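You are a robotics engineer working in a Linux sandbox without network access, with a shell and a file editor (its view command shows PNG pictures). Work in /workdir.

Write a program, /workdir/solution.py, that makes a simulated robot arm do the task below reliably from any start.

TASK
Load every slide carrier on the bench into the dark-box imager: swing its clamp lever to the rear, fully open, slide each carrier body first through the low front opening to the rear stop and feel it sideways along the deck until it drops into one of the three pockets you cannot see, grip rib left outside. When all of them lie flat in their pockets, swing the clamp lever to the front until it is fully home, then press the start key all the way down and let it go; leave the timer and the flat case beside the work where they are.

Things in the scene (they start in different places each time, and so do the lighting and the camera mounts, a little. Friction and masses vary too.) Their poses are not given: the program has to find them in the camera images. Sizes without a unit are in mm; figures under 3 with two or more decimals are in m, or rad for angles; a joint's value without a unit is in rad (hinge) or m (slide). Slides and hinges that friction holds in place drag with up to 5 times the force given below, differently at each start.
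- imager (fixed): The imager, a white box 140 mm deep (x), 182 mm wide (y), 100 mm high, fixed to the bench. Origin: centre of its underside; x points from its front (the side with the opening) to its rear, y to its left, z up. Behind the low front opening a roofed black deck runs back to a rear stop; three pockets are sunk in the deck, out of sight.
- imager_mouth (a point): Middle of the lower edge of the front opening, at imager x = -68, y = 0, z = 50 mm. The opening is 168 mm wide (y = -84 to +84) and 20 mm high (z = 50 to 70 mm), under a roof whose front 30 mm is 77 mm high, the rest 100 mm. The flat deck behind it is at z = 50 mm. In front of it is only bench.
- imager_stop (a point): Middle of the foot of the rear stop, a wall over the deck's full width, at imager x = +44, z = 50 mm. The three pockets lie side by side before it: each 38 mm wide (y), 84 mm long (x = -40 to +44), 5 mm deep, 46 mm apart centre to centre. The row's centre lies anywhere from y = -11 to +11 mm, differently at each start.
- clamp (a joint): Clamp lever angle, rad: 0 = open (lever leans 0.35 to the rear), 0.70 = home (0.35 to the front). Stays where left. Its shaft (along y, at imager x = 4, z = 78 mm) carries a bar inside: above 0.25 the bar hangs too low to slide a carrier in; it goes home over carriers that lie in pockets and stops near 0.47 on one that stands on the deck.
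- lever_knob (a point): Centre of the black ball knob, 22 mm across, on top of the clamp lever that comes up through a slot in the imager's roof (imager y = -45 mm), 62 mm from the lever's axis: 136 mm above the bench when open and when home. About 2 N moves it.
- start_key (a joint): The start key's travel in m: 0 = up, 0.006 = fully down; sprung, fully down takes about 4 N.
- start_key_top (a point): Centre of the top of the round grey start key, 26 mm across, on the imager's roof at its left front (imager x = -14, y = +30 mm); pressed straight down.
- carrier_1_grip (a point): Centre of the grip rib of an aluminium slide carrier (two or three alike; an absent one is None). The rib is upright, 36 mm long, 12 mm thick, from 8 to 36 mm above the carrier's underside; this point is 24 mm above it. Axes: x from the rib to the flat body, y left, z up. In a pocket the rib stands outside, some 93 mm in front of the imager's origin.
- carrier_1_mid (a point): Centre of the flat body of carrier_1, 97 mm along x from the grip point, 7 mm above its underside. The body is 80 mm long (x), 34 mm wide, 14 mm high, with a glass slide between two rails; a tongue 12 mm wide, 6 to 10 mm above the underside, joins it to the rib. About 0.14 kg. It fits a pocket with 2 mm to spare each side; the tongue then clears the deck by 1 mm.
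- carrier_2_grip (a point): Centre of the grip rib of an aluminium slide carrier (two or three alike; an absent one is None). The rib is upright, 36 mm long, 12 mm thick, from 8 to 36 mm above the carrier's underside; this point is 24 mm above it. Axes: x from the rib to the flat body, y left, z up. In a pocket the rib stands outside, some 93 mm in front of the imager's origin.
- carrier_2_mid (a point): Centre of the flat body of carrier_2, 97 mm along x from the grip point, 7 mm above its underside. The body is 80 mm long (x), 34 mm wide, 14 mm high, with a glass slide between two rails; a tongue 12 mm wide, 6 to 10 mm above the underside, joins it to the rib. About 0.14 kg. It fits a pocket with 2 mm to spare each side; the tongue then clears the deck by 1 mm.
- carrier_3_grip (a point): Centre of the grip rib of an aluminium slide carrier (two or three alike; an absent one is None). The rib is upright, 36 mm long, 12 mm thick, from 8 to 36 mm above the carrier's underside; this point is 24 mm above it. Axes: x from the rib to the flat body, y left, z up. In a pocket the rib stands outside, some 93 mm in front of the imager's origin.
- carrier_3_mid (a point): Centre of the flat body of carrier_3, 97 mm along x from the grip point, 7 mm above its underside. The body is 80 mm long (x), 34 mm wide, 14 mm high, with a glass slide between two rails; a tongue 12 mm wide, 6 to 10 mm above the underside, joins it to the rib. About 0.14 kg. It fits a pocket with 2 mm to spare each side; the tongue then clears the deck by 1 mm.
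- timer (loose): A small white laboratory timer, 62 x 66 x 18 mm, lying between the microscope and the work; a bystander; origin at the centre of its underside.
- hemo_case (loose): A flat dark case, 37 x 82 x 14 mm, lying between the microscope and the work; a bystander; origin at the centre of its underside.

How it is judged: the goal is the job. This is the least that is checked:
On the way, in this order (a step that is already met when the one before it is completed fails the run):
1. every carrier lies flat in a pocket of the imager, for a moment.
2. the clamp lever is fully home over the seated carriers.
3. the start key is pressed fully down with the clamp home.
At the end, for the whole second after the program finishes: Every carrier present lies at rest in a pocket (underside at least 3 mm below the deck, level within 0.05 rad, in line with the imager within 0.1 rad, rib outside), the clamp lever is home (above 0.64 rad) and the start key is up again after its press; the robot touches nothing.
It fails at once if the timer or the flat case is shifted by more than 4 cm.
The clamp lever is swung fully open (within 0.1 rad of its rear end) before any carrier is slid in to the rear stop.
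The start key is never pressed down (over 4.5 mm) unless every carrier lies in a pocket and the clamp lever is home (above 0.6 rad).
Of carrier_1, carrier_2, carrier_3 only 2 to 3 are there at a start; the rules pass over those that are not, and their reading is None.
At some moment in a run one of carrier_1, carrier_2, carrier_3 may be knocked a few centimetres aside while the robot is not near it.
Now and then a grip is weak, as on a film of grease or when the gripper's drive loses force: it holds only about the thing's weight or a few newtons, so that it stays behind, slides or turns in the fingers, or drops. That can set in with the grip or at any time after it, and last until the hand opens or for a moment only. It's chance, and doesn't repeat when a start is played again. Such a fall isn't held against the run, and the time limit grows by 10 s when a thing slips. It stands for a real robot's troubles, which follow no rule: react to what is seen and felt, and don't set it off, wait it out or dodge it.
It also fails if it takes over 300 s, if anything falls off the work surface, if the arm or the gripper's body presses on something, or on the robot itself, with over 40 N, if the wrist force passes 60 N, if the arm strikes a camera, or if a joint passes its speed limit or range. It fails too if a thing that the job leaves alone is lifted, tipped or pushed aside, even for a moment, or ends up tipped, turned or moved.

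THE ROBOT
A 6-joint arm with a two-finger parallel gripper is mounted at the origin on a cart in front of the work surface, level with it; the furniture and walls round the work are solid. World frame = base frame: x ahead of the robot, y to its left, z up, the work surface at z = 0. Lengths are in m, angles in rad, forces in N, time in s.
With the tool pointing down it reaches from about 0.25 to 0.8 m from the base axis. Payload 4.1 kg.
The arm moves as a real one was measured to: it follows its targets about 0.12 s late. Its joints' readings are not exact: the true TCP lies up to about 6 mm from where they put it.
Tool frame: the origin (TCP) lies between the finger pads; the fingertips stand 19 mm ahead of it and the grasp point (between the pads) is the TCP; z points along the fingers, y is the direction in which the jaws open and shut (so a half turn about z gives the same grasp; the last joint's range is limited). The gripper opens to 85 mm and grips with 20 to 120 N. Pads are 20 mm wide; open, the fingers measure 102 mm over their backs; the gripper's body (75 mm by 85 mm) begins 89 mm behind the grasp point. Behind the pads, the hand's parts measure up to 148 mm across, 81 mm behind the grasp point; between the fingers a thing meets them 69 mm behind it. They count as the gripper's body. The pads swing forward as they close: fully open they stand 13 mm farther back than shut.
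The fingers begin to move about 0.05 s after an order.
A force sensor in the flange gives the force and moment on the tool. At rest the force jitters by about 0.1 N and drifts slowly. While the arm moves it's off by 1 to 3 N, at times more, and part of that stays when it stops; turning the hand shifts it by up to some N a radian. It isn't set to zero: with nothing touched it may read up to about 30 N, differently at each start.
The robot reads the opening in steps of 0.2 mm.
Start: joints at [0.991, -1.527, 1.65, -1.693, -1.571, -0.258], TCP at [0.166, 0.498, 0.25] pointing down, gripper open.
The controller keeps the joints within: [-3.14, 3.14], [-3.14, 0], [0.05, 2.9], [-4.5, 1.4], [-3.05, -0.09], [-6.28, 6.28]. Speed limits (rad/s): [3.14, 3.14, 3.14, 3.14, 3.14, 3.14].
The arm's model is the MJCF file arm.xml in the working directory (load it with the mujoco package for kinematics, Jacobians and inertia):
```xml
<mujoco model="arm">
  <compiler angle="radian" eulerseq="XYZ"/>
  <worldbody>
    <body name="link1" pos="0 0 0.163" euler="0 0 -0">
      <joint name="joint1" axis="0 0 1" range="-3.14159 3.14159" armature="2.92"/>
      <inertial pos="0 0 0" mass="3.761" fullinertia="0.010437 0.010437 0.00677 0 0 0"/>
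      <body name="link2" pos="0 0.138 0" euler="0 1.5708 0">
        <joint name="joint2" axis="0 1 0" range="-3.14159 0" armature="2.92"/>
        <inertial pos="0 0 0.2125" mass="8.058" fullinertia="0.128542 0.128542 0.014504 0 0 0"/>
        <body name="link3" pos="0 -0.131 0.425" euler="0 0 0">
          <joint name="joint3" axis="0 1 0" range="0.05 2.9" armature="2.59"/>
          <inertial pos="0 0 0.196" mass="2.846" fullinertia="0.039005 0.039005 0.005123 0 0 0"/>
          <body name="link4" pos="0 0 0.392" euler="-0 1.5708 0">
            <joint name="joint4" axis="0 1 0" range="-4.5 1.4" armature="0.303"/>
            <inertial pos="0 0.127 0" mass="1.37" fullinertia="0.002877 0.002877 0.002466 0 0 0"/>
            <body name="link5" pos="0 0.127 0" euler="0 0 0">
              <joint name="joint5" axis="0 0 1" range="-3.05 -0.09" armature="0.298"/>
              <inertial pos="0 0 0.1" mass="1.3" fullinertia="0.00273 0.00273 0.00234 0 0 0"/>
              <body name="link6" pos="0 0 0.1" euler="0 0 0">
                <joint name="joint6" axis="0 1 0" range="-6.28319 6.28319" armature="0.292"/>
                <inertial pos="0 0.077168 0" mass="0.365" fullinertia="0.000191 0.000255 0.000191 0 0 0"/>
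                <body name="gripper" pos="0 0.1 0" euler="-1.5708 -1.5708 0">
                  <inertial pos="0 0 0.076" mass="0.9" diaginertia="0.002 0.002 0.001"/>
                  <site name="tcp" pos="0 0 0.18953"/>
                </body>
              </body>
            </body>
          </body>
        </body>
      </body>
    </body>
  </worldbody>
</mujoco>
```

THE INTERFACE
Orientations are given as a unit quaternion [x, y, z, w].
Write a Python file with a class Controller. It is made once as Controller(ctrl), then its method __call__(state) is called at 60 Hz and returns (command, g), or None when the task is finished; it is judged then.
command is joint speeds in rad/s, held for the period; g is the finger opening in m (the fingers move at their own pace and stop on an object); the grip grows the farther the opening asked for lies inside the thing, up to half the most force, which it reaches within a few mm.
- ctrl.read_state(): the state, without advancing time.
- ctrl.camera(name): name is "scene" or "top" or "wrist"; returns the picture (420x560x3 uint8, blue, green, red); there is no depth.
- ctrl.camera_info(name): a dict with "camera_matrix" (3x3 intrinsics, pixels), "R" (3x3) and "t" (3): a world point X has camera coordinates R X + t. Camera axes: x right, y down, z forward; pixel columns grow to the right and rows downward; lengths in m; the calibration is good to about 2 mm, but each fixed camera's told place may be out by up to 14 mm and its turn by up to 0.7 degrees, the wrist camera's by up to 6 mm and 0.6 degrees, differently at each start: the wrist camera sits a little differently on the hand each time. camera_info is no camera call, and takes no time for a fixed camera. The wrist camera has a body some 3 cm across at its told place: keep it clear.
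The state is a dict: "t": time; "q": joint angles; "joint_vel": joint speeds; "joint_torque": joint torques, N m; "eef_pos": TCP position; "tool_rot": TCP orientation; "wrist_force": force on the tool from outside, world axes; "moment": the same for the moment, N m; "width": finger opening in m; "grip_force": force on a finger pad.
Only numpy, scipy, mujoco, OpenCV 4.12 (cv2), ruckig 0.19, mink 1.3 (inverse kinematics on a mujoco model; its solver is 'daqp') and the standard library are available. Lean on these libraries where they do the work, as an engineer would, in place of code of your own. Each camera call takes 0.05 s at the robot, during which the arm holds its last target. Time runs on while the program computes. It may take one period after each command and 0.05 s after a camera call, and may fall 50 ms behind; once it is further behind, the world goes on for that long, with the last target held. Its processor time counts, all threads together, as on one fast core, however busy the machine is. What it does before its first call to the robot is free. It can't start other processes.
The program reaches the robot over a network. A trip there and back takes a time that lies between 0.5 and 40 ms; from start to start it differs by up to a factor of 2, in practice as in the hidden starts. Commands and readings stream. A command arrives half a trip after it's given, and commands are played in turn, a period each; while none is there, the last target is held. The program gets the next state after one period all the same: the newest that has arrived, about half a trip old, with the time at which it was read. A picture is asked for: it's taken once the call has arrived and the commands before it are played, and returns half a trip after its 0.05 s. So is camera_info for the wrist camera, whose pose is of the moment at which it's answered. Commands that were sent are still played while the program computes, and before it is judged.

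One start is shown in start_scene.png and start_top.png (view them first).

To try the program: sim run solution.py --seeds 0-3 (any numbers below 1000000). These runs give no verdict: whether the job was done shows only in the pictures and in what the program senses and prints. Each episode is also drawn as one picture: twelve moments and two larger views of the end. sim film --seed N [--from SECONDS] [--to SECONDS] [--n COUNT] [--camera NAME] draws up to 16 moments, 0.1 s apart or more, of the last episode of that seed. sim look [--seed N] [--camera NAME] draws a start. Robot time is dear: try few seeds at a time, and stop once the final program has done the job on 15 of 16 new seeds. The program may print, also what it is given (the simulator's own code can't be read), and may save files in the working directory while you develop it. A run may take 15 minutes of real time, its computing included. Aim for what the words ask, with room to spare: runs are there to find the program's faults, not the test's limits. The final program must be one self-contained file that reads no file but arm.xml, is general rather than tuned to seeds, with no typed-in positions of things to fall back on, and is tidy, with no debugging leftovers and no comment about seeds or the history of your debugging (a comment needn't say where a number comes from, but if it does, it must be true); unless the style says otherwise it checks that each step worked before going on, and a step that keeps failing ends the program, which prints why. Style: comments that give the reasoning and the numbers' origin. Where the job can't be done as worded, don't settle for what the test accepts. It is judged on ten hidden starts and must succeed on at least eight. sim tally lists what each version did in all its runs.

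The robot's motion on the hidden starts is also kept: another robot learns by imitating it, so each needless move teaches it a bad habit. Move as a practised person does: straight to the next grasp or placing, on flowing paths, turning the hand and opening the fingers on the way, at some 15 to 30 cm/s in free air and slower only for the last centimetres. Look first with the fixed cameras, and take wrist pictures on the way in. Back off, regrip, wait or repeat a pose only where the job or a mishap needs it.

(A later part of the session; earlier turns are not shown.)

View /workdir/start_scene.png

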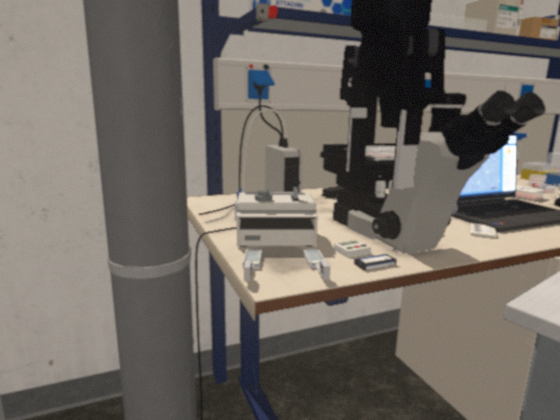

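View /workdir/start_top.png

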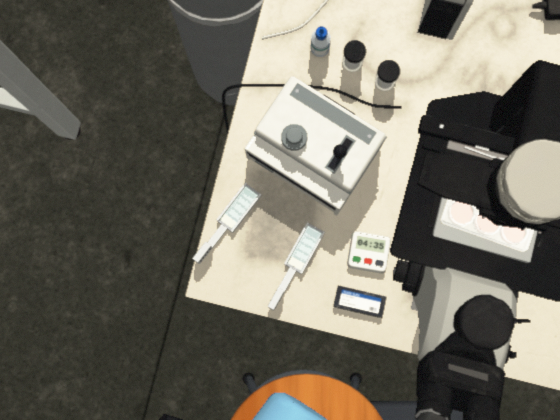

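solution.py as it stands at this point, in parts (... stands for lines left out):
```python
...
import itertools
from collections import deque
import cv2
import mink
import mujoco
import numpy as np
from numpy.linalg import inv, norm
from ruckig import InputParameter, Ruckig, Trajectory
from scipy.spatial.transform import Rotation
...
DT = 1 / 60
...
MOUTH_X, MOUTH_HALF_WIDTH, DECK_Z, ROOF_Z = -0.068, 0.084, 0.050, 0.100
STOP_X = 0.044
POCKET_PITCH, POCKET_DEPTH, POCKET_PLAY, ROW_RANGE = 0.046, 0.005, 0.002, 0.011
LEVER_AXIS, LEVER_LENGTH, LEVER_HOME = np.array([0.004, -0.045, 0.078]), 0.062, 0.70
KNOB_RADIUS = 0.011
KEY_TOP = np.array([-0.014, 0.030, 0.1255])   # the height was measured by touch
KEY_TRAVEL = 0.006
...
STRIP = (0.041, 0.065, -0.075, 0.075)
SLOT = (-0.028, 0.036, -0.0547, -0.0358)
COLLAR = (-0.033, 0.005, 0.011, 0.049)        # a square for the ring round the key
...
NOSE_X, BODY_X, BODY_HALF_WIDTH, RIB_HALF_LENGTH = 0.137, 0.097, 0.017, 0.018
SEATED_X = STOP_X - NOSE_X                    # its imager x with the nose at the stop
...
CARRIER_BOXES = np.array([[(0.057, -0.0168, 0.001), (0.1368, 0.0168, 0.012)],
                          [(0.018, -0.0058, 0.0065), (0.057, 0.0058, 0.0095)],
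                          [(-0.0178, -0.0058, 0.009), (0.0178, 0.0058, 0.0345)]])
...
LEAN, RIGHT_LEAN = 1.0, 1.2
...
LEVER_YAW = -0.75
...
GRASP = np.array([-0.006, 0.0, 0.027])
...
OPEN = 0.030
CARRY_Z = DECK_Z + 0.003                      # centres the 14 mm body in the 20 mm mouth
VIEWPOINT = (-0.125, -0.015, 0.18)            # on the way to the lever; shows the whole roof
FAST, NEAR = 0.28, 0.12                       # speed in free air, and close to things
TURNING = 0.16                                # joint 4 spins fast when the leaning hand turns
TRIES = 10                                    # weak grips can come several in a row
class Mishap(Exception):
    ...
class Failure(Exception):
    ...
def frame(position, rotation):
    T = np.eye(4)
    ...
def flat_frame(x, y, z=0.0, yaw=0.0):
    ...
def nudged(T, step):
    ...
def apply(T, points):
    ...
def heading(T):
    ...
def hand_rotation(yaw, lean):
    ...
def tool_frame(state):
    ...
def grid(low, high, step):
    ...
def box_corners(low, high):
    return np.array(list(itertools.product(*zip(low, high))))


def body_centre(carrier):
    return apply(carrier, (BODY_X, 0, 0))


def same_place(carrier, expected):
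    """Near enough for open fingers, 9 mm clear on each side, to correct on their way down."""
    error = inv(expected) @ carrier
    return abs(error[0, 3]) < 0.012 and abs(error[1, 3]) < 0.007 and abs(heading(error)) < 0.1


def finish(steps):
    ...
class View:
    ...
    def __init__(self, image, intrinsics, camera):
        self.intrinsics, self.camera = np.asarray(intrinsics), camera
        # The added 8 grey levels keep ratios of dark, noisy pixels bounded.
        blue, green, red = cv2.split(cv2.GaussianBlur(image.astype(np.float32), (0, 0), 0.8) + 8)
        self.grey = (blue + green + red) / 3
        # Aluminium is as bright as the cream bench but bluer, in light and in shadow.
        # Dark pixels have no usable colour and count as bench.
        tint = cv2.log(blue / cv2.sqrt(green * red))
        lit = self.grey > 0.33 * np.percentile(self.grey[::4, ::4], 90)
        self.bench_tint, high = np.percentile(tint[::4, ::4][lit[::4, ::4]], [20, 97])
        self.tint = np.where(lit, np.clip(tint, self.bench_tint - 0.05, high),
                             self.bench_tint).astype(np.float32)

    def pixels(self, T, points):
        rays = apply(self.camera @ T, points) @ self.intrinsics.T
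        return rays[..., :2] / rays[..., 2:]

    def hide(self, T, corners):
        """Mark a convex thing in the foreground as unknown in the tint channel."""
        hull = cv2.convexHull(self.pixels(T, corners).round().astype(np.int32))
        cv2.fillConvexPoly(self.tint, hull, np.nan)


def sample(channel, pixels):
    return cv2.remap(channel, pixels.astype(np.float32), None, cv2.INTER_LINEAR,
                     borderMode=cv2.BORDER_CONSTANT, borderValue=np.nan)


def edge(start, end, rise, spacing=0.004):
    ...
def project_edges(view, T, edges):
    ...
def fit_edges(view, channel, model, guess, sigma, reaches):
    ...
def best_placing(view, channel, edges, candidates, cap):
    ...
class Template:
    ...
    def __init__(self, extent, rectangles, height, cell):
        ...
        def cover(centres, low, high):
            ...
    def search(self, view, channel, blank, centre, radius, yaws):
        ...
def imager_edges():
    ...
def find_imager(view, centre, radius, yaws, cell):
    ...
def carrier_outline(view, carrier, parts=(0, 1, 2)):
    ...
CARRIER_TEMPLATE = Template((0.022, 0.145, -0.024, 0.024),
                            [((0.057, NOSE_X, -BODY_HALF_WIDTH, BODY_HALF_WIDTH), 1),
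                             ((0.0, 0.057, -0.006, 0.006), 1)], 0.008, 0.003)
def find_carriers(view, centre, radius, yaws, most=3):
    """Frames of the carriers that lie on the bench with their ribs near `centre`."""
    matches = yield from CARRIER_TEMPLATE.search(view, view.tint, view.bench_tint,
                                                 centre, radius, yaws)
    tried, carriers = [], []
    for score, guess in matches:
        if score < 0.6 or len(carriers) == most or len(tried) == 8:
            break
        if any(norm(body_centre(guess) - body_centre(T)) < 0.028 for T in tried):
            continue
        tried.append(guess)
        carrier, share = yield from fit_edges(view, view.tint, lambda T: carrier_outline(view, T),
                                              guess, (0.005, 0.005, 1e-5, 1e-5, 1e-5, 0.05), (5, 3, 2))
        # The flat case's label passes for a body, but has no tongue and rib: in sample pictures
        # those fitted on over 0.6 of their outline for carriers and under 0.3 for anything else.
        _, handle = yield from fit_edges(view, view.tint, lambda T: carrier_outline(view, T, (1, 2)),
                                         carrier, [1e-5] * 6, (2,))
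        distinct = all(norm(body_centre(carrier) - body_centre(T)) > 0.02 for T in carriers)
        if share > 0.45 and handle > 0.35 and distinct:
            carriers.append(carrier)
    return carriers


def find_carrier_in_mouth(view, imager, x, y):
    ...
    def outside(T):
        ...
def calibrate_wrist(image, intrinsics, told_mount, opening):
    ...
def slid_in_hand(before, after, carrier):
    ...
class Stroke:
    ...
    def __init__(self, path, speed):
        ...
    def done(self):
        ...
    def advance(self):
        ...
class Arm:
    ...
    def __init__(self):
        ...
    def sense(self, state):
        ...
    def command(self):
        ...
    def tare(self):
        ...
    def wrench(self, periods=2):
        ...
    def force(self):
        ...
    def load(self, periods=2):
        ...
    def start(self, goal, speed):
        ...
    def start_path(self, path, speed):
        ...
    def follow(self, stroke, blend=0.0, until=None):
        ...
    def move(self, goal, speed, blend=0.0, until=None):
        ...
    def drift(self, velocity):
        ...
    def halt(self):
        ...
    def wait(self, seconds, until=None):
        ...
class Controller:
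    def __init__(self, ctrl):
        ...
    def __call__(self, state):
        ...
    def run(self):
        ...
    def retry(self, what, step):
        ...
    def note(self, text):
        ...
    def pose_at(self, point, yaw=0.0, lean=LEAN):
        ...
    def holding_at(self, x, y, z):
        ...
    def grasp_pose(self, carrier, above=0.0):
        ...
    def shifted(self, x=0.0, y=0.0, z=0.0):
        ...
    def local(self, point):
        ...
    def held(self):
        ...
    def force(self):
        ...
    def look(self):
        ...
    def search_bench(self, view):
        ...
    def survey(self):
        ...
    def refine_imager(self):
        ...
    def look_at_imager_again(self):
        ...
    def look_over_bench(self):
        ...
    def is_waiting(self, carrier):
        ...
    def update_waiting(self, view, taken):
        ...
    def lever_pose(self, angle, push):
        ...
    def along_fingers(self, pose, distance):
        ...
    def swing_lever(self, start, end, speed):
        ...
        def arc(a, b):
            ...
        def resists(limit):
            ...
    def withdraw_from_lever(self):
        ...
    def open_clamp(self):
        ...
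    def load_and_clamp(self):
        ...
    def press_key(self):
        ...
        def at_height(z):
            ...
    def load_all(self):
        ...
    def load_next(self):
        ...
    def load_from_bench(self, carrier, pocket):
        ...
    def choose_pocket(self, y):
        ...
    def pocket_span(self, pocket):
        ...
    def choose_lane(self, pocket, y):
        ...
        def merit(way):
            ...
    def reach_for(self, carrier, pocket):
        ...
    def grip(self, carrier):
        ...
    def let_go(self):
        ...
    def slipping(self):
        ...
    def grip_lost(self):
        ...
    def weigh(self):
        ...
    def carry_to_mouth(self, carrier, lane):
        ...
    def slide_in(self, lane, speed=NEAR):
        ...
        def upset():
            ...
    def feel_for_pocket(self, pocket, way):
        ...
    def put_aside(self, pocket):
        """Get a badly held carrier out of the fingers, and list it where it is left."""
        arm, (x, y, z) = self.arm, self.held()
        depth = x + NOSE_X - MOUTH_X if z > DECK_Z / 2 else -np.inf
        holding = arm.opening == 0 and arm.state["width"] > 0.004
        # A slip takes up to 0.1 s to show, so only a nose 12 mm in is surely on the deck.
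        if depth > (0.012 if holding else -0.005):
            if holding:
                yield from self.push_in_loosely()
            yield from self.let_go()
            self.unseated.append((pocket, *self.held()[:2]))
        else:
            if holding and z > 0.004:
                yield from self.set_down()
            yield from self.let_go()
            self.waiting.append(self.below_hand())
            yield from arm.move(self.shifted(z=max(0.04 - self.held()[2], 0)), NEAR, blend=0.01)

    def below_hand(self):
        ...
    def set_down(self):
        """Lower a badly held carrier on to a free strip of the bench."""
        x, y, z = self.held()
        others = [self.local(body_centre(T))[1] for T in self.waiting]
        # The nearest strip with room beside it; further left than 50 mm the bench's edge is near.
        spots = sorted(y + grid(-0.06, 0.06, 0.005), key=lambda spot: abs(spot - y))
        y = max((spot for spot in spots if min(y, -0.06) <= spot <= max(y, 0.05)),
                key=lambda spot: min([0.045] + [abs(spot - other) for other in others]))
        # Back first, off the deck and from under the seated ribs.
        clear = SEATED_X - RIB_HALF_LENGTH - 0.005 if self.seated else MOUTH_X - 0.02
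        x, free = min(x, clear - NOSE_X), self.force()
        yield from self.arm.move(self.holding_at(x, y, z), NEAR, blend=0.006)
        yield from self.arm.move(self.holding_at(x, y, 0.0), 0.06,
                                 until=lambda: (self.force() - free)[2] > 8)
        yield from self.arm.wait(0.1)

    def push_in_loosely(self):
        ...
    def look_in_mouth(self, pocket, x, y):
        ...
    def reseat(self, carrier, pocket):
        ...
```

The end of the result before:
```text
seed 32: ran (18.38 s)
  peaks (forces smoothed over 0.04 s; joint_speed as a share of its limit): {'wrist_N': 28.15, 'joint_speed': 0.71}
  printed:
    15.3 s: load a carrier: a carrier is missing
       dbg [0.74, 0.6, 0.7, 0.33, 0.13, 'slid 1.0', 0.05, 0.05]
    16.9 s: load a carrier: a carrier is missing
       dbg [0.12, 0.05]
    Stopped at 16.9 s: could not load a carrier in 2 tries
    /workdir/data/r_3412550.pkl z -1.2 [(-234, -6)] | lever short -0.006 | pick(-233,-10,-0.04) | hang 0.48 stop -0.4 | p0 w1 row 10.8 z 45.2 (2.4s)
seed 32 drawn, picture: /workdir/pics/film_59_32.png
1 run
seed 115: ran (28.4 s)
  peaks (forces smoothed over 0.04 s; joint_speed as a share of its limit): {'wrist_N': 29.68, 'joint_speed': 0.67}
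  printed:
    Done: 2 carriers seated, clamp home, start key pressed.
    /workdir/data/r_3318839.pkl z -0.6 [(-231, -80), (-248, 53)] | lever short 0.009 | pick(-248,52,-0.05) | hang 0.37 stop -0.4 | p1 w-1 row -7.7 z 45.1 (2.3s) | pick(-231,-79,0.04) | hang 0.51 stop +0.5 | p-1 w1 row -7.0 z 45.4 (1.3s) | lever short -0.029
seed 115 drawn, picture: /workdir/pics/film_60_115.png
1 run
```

```bash
cd /workdir && cat > dev/w.py <<'E'
import sys,pickle,numpy as np,cv2
sys.path.insert(0,'.')
from solution import *
rows=[]
d=pickle.load(open('data/r_3412550.pkl','rb')); e=pickle.load(open('data/r_3318839.pkl','rb'))
print([p[0] for p in d['pics']],[p[0] for p in e['pics']])
items=[(d['pics'][1][1],d['K'],d['pics'][1][2]),(d['pics'][4][1],d['K'],d['pics'][4][2]),(e['pics'][4][1],e['K'],e['pics'][4][2])]
c=pickle.load(open('data/cap_3409250.pkl','rb'))['top'][1]
items.append((cv2.imread('looks/top_32.png'),c['camera_matrix'],frame(c['t'],c['R'])))
for im,K,C in items:
    v=View(im,K,C)
    t=((v.tint-v.bench_tint+0.05)/0.25*255).clip(0,255).astype(np.uint8)
    b=((im[...,0].astype(float)-170)*3).clip(0,255).astype(np.uint8)
    print(v.bench_tint,np.percentile(im.reshape(-1,3),[80,90,99,99.9],axis=0).tolist())
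    rows.append(np.hstack([im,cv2.cvtColor(t,8),cv2.cvtColor(b,8)]))
cv2.imwrite('pics/a.png',np.vstack(rows))
E
python dev/w.py
```

View /workdir/pics/a.png

```text
['survey', 'reach_for', 'grip', 'carry_to_mouth', 'look_over_bench', 'look_over_bench', 'endtop', 'endscene'] ['survey', 'reach_for', 'grip', 'carry_to_mouth', 'reach_for', 'grip', 'carry_to_mouth', 'endtop', 'endscene']
-0.05999917089939117 [[173.0, 174.0, 172.0], [177.0, 175.0, 172.0], [179.0, 176.0, 173.0], [180.0, 177.0, 175.0]]
-0.060162611305713654 [[189.0, 190.0, 188.0], [193.0, 191.0, 188.0], [196.0, 193.0, 190.0], [198.0, 195.0, 192.0]]
-0.10444893091917037 [[161.0, 176.0, 174.0], [164.0, 179.0, 175.0], [185.0, 180.0, 176.0], [188.0, 182.0, 178.0]]
-0.026093618199229236 [[228.0, 230.0, 226.0], [234.0, 231.0, 227.0], [235.0, 232.0, 228.0], [236.0, 233.0, 228.0]]
```

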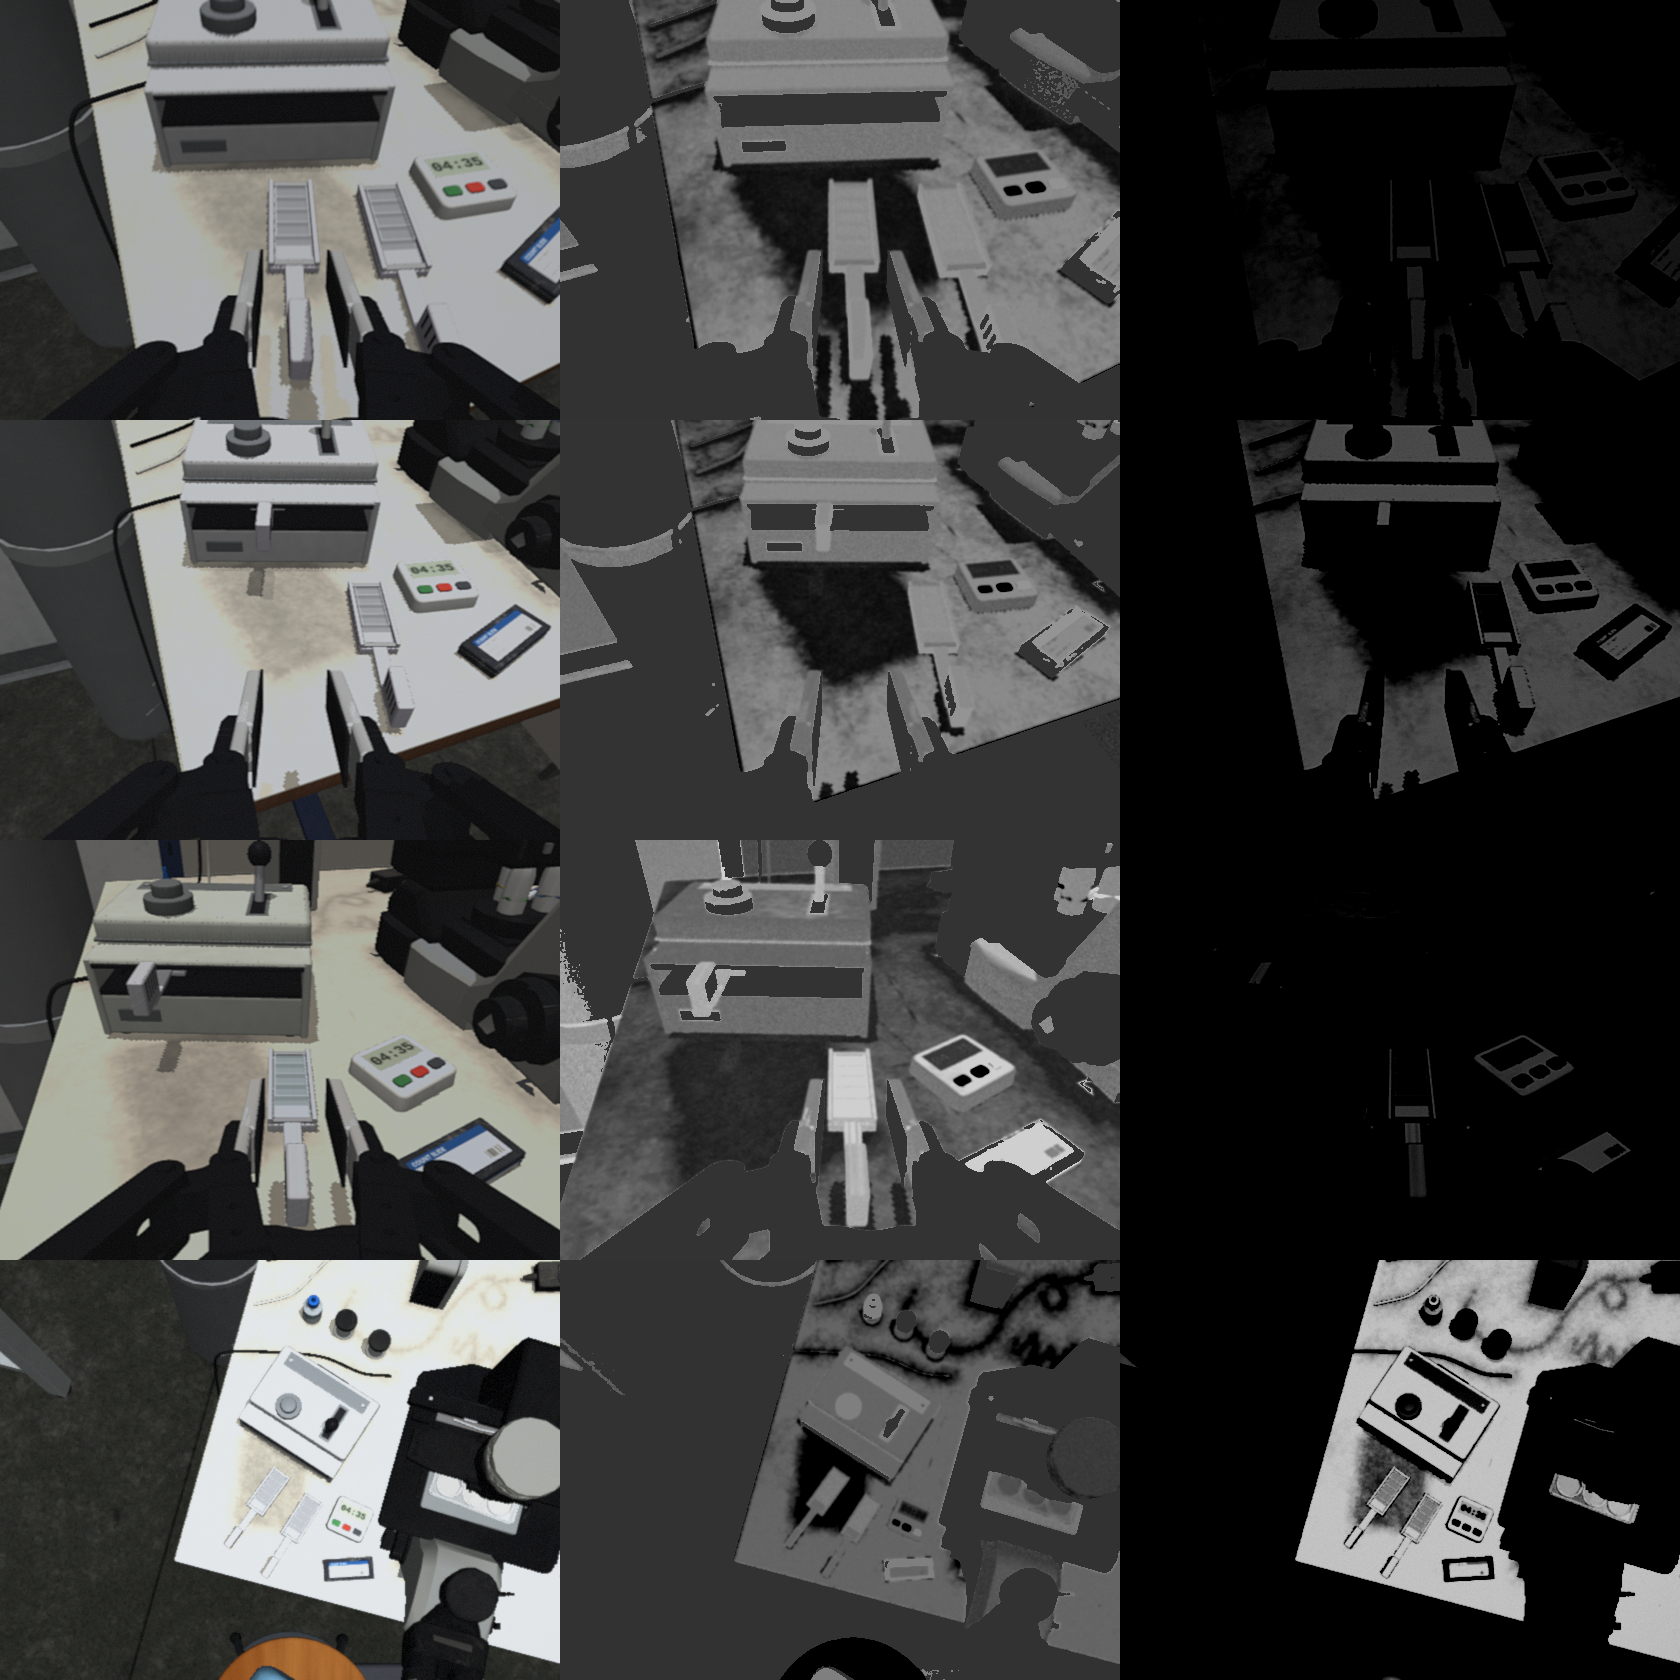

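```bash
cd /workdir && cp solution.py dev/old_solution.py && python - <<'E'
s=open('solution.py').read()
a=s[s.index("        # Aluminium is as bright as the cream bench"):s.index("    def pixels(self")]
b='''        # Aluminium is as bright as the cream bench but bluer, in light and in shadow.
        # Dark pixels have no usable colour and count as bench.
        tint = cv2.log(blue / cv2.sqrt(green * red))
        lit = self.grey > 0.33 * np.percentile(self.grey[::4, ::4], 90)
        neutral = np.percentile(tint[::4, ::4][lit[::4, ::4]], 97)
        # Strong light clips the bench to white. There it is given back its tint, which was
        # measured at about 0.1 below the aluminium's.
        tint -= self.washed_out(blue) * np.maximum(tint - (neutral - 0.1), 0)
        self.bench_tint = np.percentile(tint[::4, ::4][lit[::4, ::4]], 20)
        self.tint = np.where(lit, np.clip(tint, self.bench_tint - 0.05, neutral),
                             self.bench_tint).astype(np.float32)

    def washed_out(self, blue):
        """1 where a broad area is as white as the picture gets, falling to 0 at 7 % darker.

        Blue is the last of the bench's colours to clip. A carrier's faces clip too, but they
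        have darker rims and are under 15 mm wide, so an opening of that size removes them.
        """
        distance = max(inv(self.camera)[2, 3], 0.2)
        size = 2 * int(0.0075 * self.intrinsics[0, 0] / distance) + 1
        broad = cv2.morphologyEx(blue, cv2.MORPH_OPEN, np.ones((size, size), np.uint8))
        return np.clip(1 - (1 - broad / np.percentile(broad[::4, ::4], 99)) / 0.07, 0, 1)

'''
s=s.replace(a,b)
a='''        distinct = all(norm(body_centre(carrier) - body_centre(T)) > 0.02 for T in carriers)
        if share > 0.45 and handle > 0.35 and distinct:
'''
b='''        if share > 0.45 and handle > 0.35 and not any(overlap(carrier, T) for T in carriers):
'''
assert a in s; s=s.replace(a,b)
a='''def same_place('''
b='''def overlap(carrier, other):
    """Whether two frames put their 80 by 34 mm bodies well into each other."""
    x, y, _ = apply(inv(other), body_centre(carrier))
    return abs(x - BODY_X) < 0.06 and abs(y) < 0.024


def same_place('''
s=s.replace(a,b)
a='''        x, y, z = self.held()
        depth'''
open('solution.py','w').write(s)
E
sed -i 's/arm, (x, y, z) = self.arm, self.held()$/arm, (x, _, z) = self.arm, self.held()/' solution.py; python -m pyflakes solution.py; python dev/top.py; python dev/w.py
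```

View /workdir/pics/a.png

```text
100 0.68 2 [0.95, 0.94, 0.72, 0.53] [(0.92, 0.91), (0.87, 0.91), (0.32, 0.0)]
101 0.66 2 [0.95, 0.94, 0.66, 0.65] [(0.76, 0.75), (0.92, 0.87), (0.26, 0.21), (0.56, 0.0)]
102 0.8 2 [0.91, 0.85, 0.76, 0.55] [(0.7, 0.92), (0.83, 0.79), (0.54, 0.02)]
103 0.61 2 [0.96, 0.89, 0.55, 0.52] [(0.93, 0.92), (0.85, 0.79)]
104 0.65 2 [0.96, 0.95, 0.75, 0.53] [(0.82, 0.93), (0.86, 0.92), (0.53, 0.0)]
105 0.67 2 [0.92, 0.92, 0.74, 0.51] [(0.88, 0.92), (0.88, 0.93), (0.52, 0.0)]
106 0.67 2 [0.93, 0.93, 0.56, 0.54] [(0.91, 0.91), (0.84, 0.85)]
107 0.71 3 [0.91, 0.86, 0.85, 0.57] [(0.91, 0.85), (0.86, 0.87), (0.83, 0.87)]
108 0.66 2 [0.96, 0.94, 0.67, 0.53] [(0.92, 0.94), (0.93, 0.83), (0.54, 0.0)]
109 0.62 3 [0.94, 0.93, 0.92, 0.63] [(0.84, 0.91), (0.86, 0.98), (0.8, 0.91)]
110 0.65 2 [0.81, 0.75, 0.56, 0.54] [(0.91, 0.92), (0.85, 0.72)]
111 0.7 2 [0.94, 0.91, 0.62, 0.61] [(0.8, 0.91), (0.76, 0.89), (0.45, 0.45), (0.35, 0.34)]
112 0.7 2 [0.75, 0.66, 0.59, 0.54] [(0.89, 0.96), (0.89, 0.91)]
113 0.68 2 [0.95, 0.95, 0.71, 0.51] [(0.76, 0.87), (0.88, 0.75), (0.48, 0.0)]
114 0.54 2 [0.98, 0.88, 0.54, 0.53] [(0.94, 0.81), (0.82, 0.85)]
115 0.62 2 [0.81, 0.75, 0.59, 0.51] [(0.77, 0.72), (0.81, 0.7)]
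116 0.59 3 [0.96, 0.9, 0.89, 0.74] [(0.8, 0.75), (0.84, 0.94), (0.8, 0.59)]
117 0.69 1 [0.64, 0.53, 0.52, 0.52] [(0.91, 0.98)]
118 0.71 3 [0.96, 0.95, 0.93, 0.63] [(0.79, 0.94), (0.86, 0.94), (0.85, 0.81)]
119 0.7 3 [0.93, 0.93, 0.93, 0.65] [(0.86, 0.94), (0.84, 0.72), (0.85, 0.96)]
120 0.75 2 [0.97, 0.86, 0.72, 0.53] [(0.95, 0.96), (0.84, 0.94), (0.58, 0.0)]
121 0.64 3 [0.9, 0.87, 0.84, 0.65] [(0.84, 0.77), (0.76, 0.91), (0.8, 0.87)]
122 0.67 3 [0.96, 0.94, 0.93, 0.76] [(0.88, 0.91), (0.66, 0.76), (0.89, 0.89)]
123 0.82 2 [0.93, 0.93, 0.66, 0.64] [(0.92, 0.83), (0.86, 0.94), (0.28, 0.28), (0.38, 0.04)]
124 0.71 2 [0.95, 0.93, 0.81, 0.51] [(0.9, 0.94), (0.85, 0.93), (0.6, 0.15)]
125 0.67 2 [0.96, 0.92, 0.77, 0.52] [(0.75, 0.79), (0.92, 0.91), (0.34, 0.0)]
126 0.6 3 [0.93, 0.91, 0.9, 0.53] [(0.87, 0.83), (0.84, 0.94), (0.75, 0.74)]
127 0.69 3 [0.95, 0.95, 0.94, 0.61] [(0.86, 0.91), (0.91, 0.85), (0.81, 0.87)]
128 0.73 2 [0.95, 0.93, 0.74, 0.55] [(0.79, 0.63), (0.77, 0.79), (0.53, 0.02)]
129 0.64 3 [0.96, 0.94, 0.93, 0.69] [(0.79, 0.85), (0.77, 0.7), (0.83, 0.92)]
130 0.66 2 [0.94, 0.93, 0.67, 0.67] [(0.83, 0.85), (0.82, 0.98), (0.35, 0.3), (0.52, 0.0)]
131 0.75 3 [0.96, 0.94, 0.94, 0.79] [(0.84, 0.77), (0.8, 0.7), (0.95, 0.89)]
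132 0.82 2 [0.94, 0.93, 0.61, 0.6] [(0.73, 0.89), (0.8, 0.79), (0.25, 0.0)]
133 0.66 2 [0.93, 0.91, 0.76, 0.6] [(0.88, 0.78), (0.73, 0.81), (0.55, 0.15)]
134 0.65 3 [0.96, 0.95, 0.92, 0.65] [(0.8, 0.83), (0.81, 0.83), (0.85, 0.84)]
135 0.78 2 [0.9, 0.89, 0.67, 0.55] [(0.69, 0.7), (0.79, 0.79), (0.46, 0.0)]
136 0.6 2 [0.9, 0.88, 0.6, 0.55] [(0.77, 0.87), (0.89, 0.74)]
137 0.61 2 [0.97, 0.86, 0.55, 0.53] [(0.91, 0.75), (0.8, 0.85)]
138 0.67 3 [0.96, 0.94, 0.92, 0.57] [(0.79, 0.92), (0.91, 0.81), (0.88, 0.81)]
139 0.73 3 [0.96, 0.95, 0.94, 0.67] [(0.77, 0.7), (0.88, 0.89), (0.91, 0.85)]
140 0.61 3 [0.8, 0.79, 0.78, 0.74] [(0.7, 0.7), (0.84, 0.89), (0.77, 0.93)]
141 0.78 2 [0.93, 0.89, 0.75, 0.52] [(0.81, 0.78), (0.84, 0.94), (0.43, 0.0)]
142 0.61 3 [0.93, 0.93, 0.89, 0.74] [(0.74, 0.87), (0.89, 0.89), (0.81, 0.85)]
143 0.8 3 [0.94, 0.91, 0.91, 0.7] [(0.91, 0.79), (0.76, 0.74), (0.82, 0.89)]
144 0.66 2 [0.94, 0.91, 0.74, 0.53] [(0.94, 0.92), (0.8, 0.78), (0.42, 0.0)]
145 0.67 2 [0.98, 0.94, 0.8, 0.54] [(0.75, 0.96), (0.86, 0.77), (0.54, 0.0)]
146 0.7 1 [0.62, 0.61, 0.56, 0.55] [(0.9, 0.94), (0.45, 0.0)]
147 0.81 3 [0.95, 0.95, 0.94, 0.69] [(0.73, 0.8), (0.89, 0.98), (0.89, 0.74)]
32 0.65 1 [0.93, 0.88, 0.58, 0.52] [(0.81, 0.85), (0.52, 0.3)]
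c0 0.68 3 [0.92, 0.86, 0.83, 0.55] [(0.83, 0.83), (0.84, 0.78), (0.8, 0.79)]
c1 0.71 3 [0.96, 0.95, 0.93, 0.61] [(0.9, 0.89), (0.87, 0.85), (0.85, 1.0)]
c2 0.71 3 [0.95, 0.94, 0.94, 0.7] [(0.8, 0.92), (0.83, 0.8), (0.77, 0.94)]
c3 0.7 3 [0.98, 0.97, 0.96, 0.71] [(0.84, 0.87), (0.91, 0.98), (0.86, 0.94)]
c4 0.65 3 [0.96, 0.93, 0.93, 0.53] [(0.86, 0.94), (0.86, 0.89), (0.84, 0.89)]
c5 0.62 3 [0.89, 0.82, 0.81, 0.71] [(0.92, 0.89), (0.86, 0.81), (0.93, 0.83)]
c6 0.66 2 [0.94, 0.87, 0.57, 0.53] [(0.83, 0.75), (0.86, 0.81)]
c7 0.61 3 [0.97, 0.87, 0.81, 0.55] [(0.87, 0.81), (0.84, 0.94), (0.77, 0.72)]
c8 0.68 2 [0.95, 0.92, 0.7, 0.54] [(0.85, 0.87), (0.85, 0.91), (0.53, 0.0)]
c9 0.77 2 [0.95, 0.92, 0.6, 0.49] [(0.88, 0.91), (0.89, 0.72), (0.16, 0.02)]
c10 0.62 3 [0.93, 0.93, 0.9, 0.75] [(0.9, 0.92), (0.89, 0.87), (0.81, 0.87)]
c11 0.71 3 [0.95, 0.92, 0.87, 0.66] [(0.88, 0.85), (0.82, 0.77), (0.88, 0.81)]
['survey', 'reach_for', 'grip', 'carry_to_mouth', 'look_over_bench', 'look_over_bench', 'endtop', 'endscene'] ['survey', 'reach_for', 'grip', 'carry_to_mouth', 'reach_for', 'grip', 'carry_to_mouth', 'endtop', 'endscene']
-0.06661873 [[173.0, 174.0, 172.0], [177.0, 175.0, 172.0], [179.0, 176.0, 173.0], [180.0, 177.0, 175.0]]
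-0.064411506 [[189.0, 190.0, 188.0], [193.0, 191.0, 188.0], [196.0, 193.0, 190.0], [198.0, 195.0, 192.0]]
-0.10444893 [[161.0, 176.0, 174.0], [164.0, 179.0, 175.0], [185.0, 180.0, 176.0], [188.0, 182.0, 178.0]]
-0.050913915 [[228.0, 230.0, 226.0], [234.0, 231.0, 227.0], [235.0, 232.0, 228.0], [236.0, 233.0, 228.0]]
```

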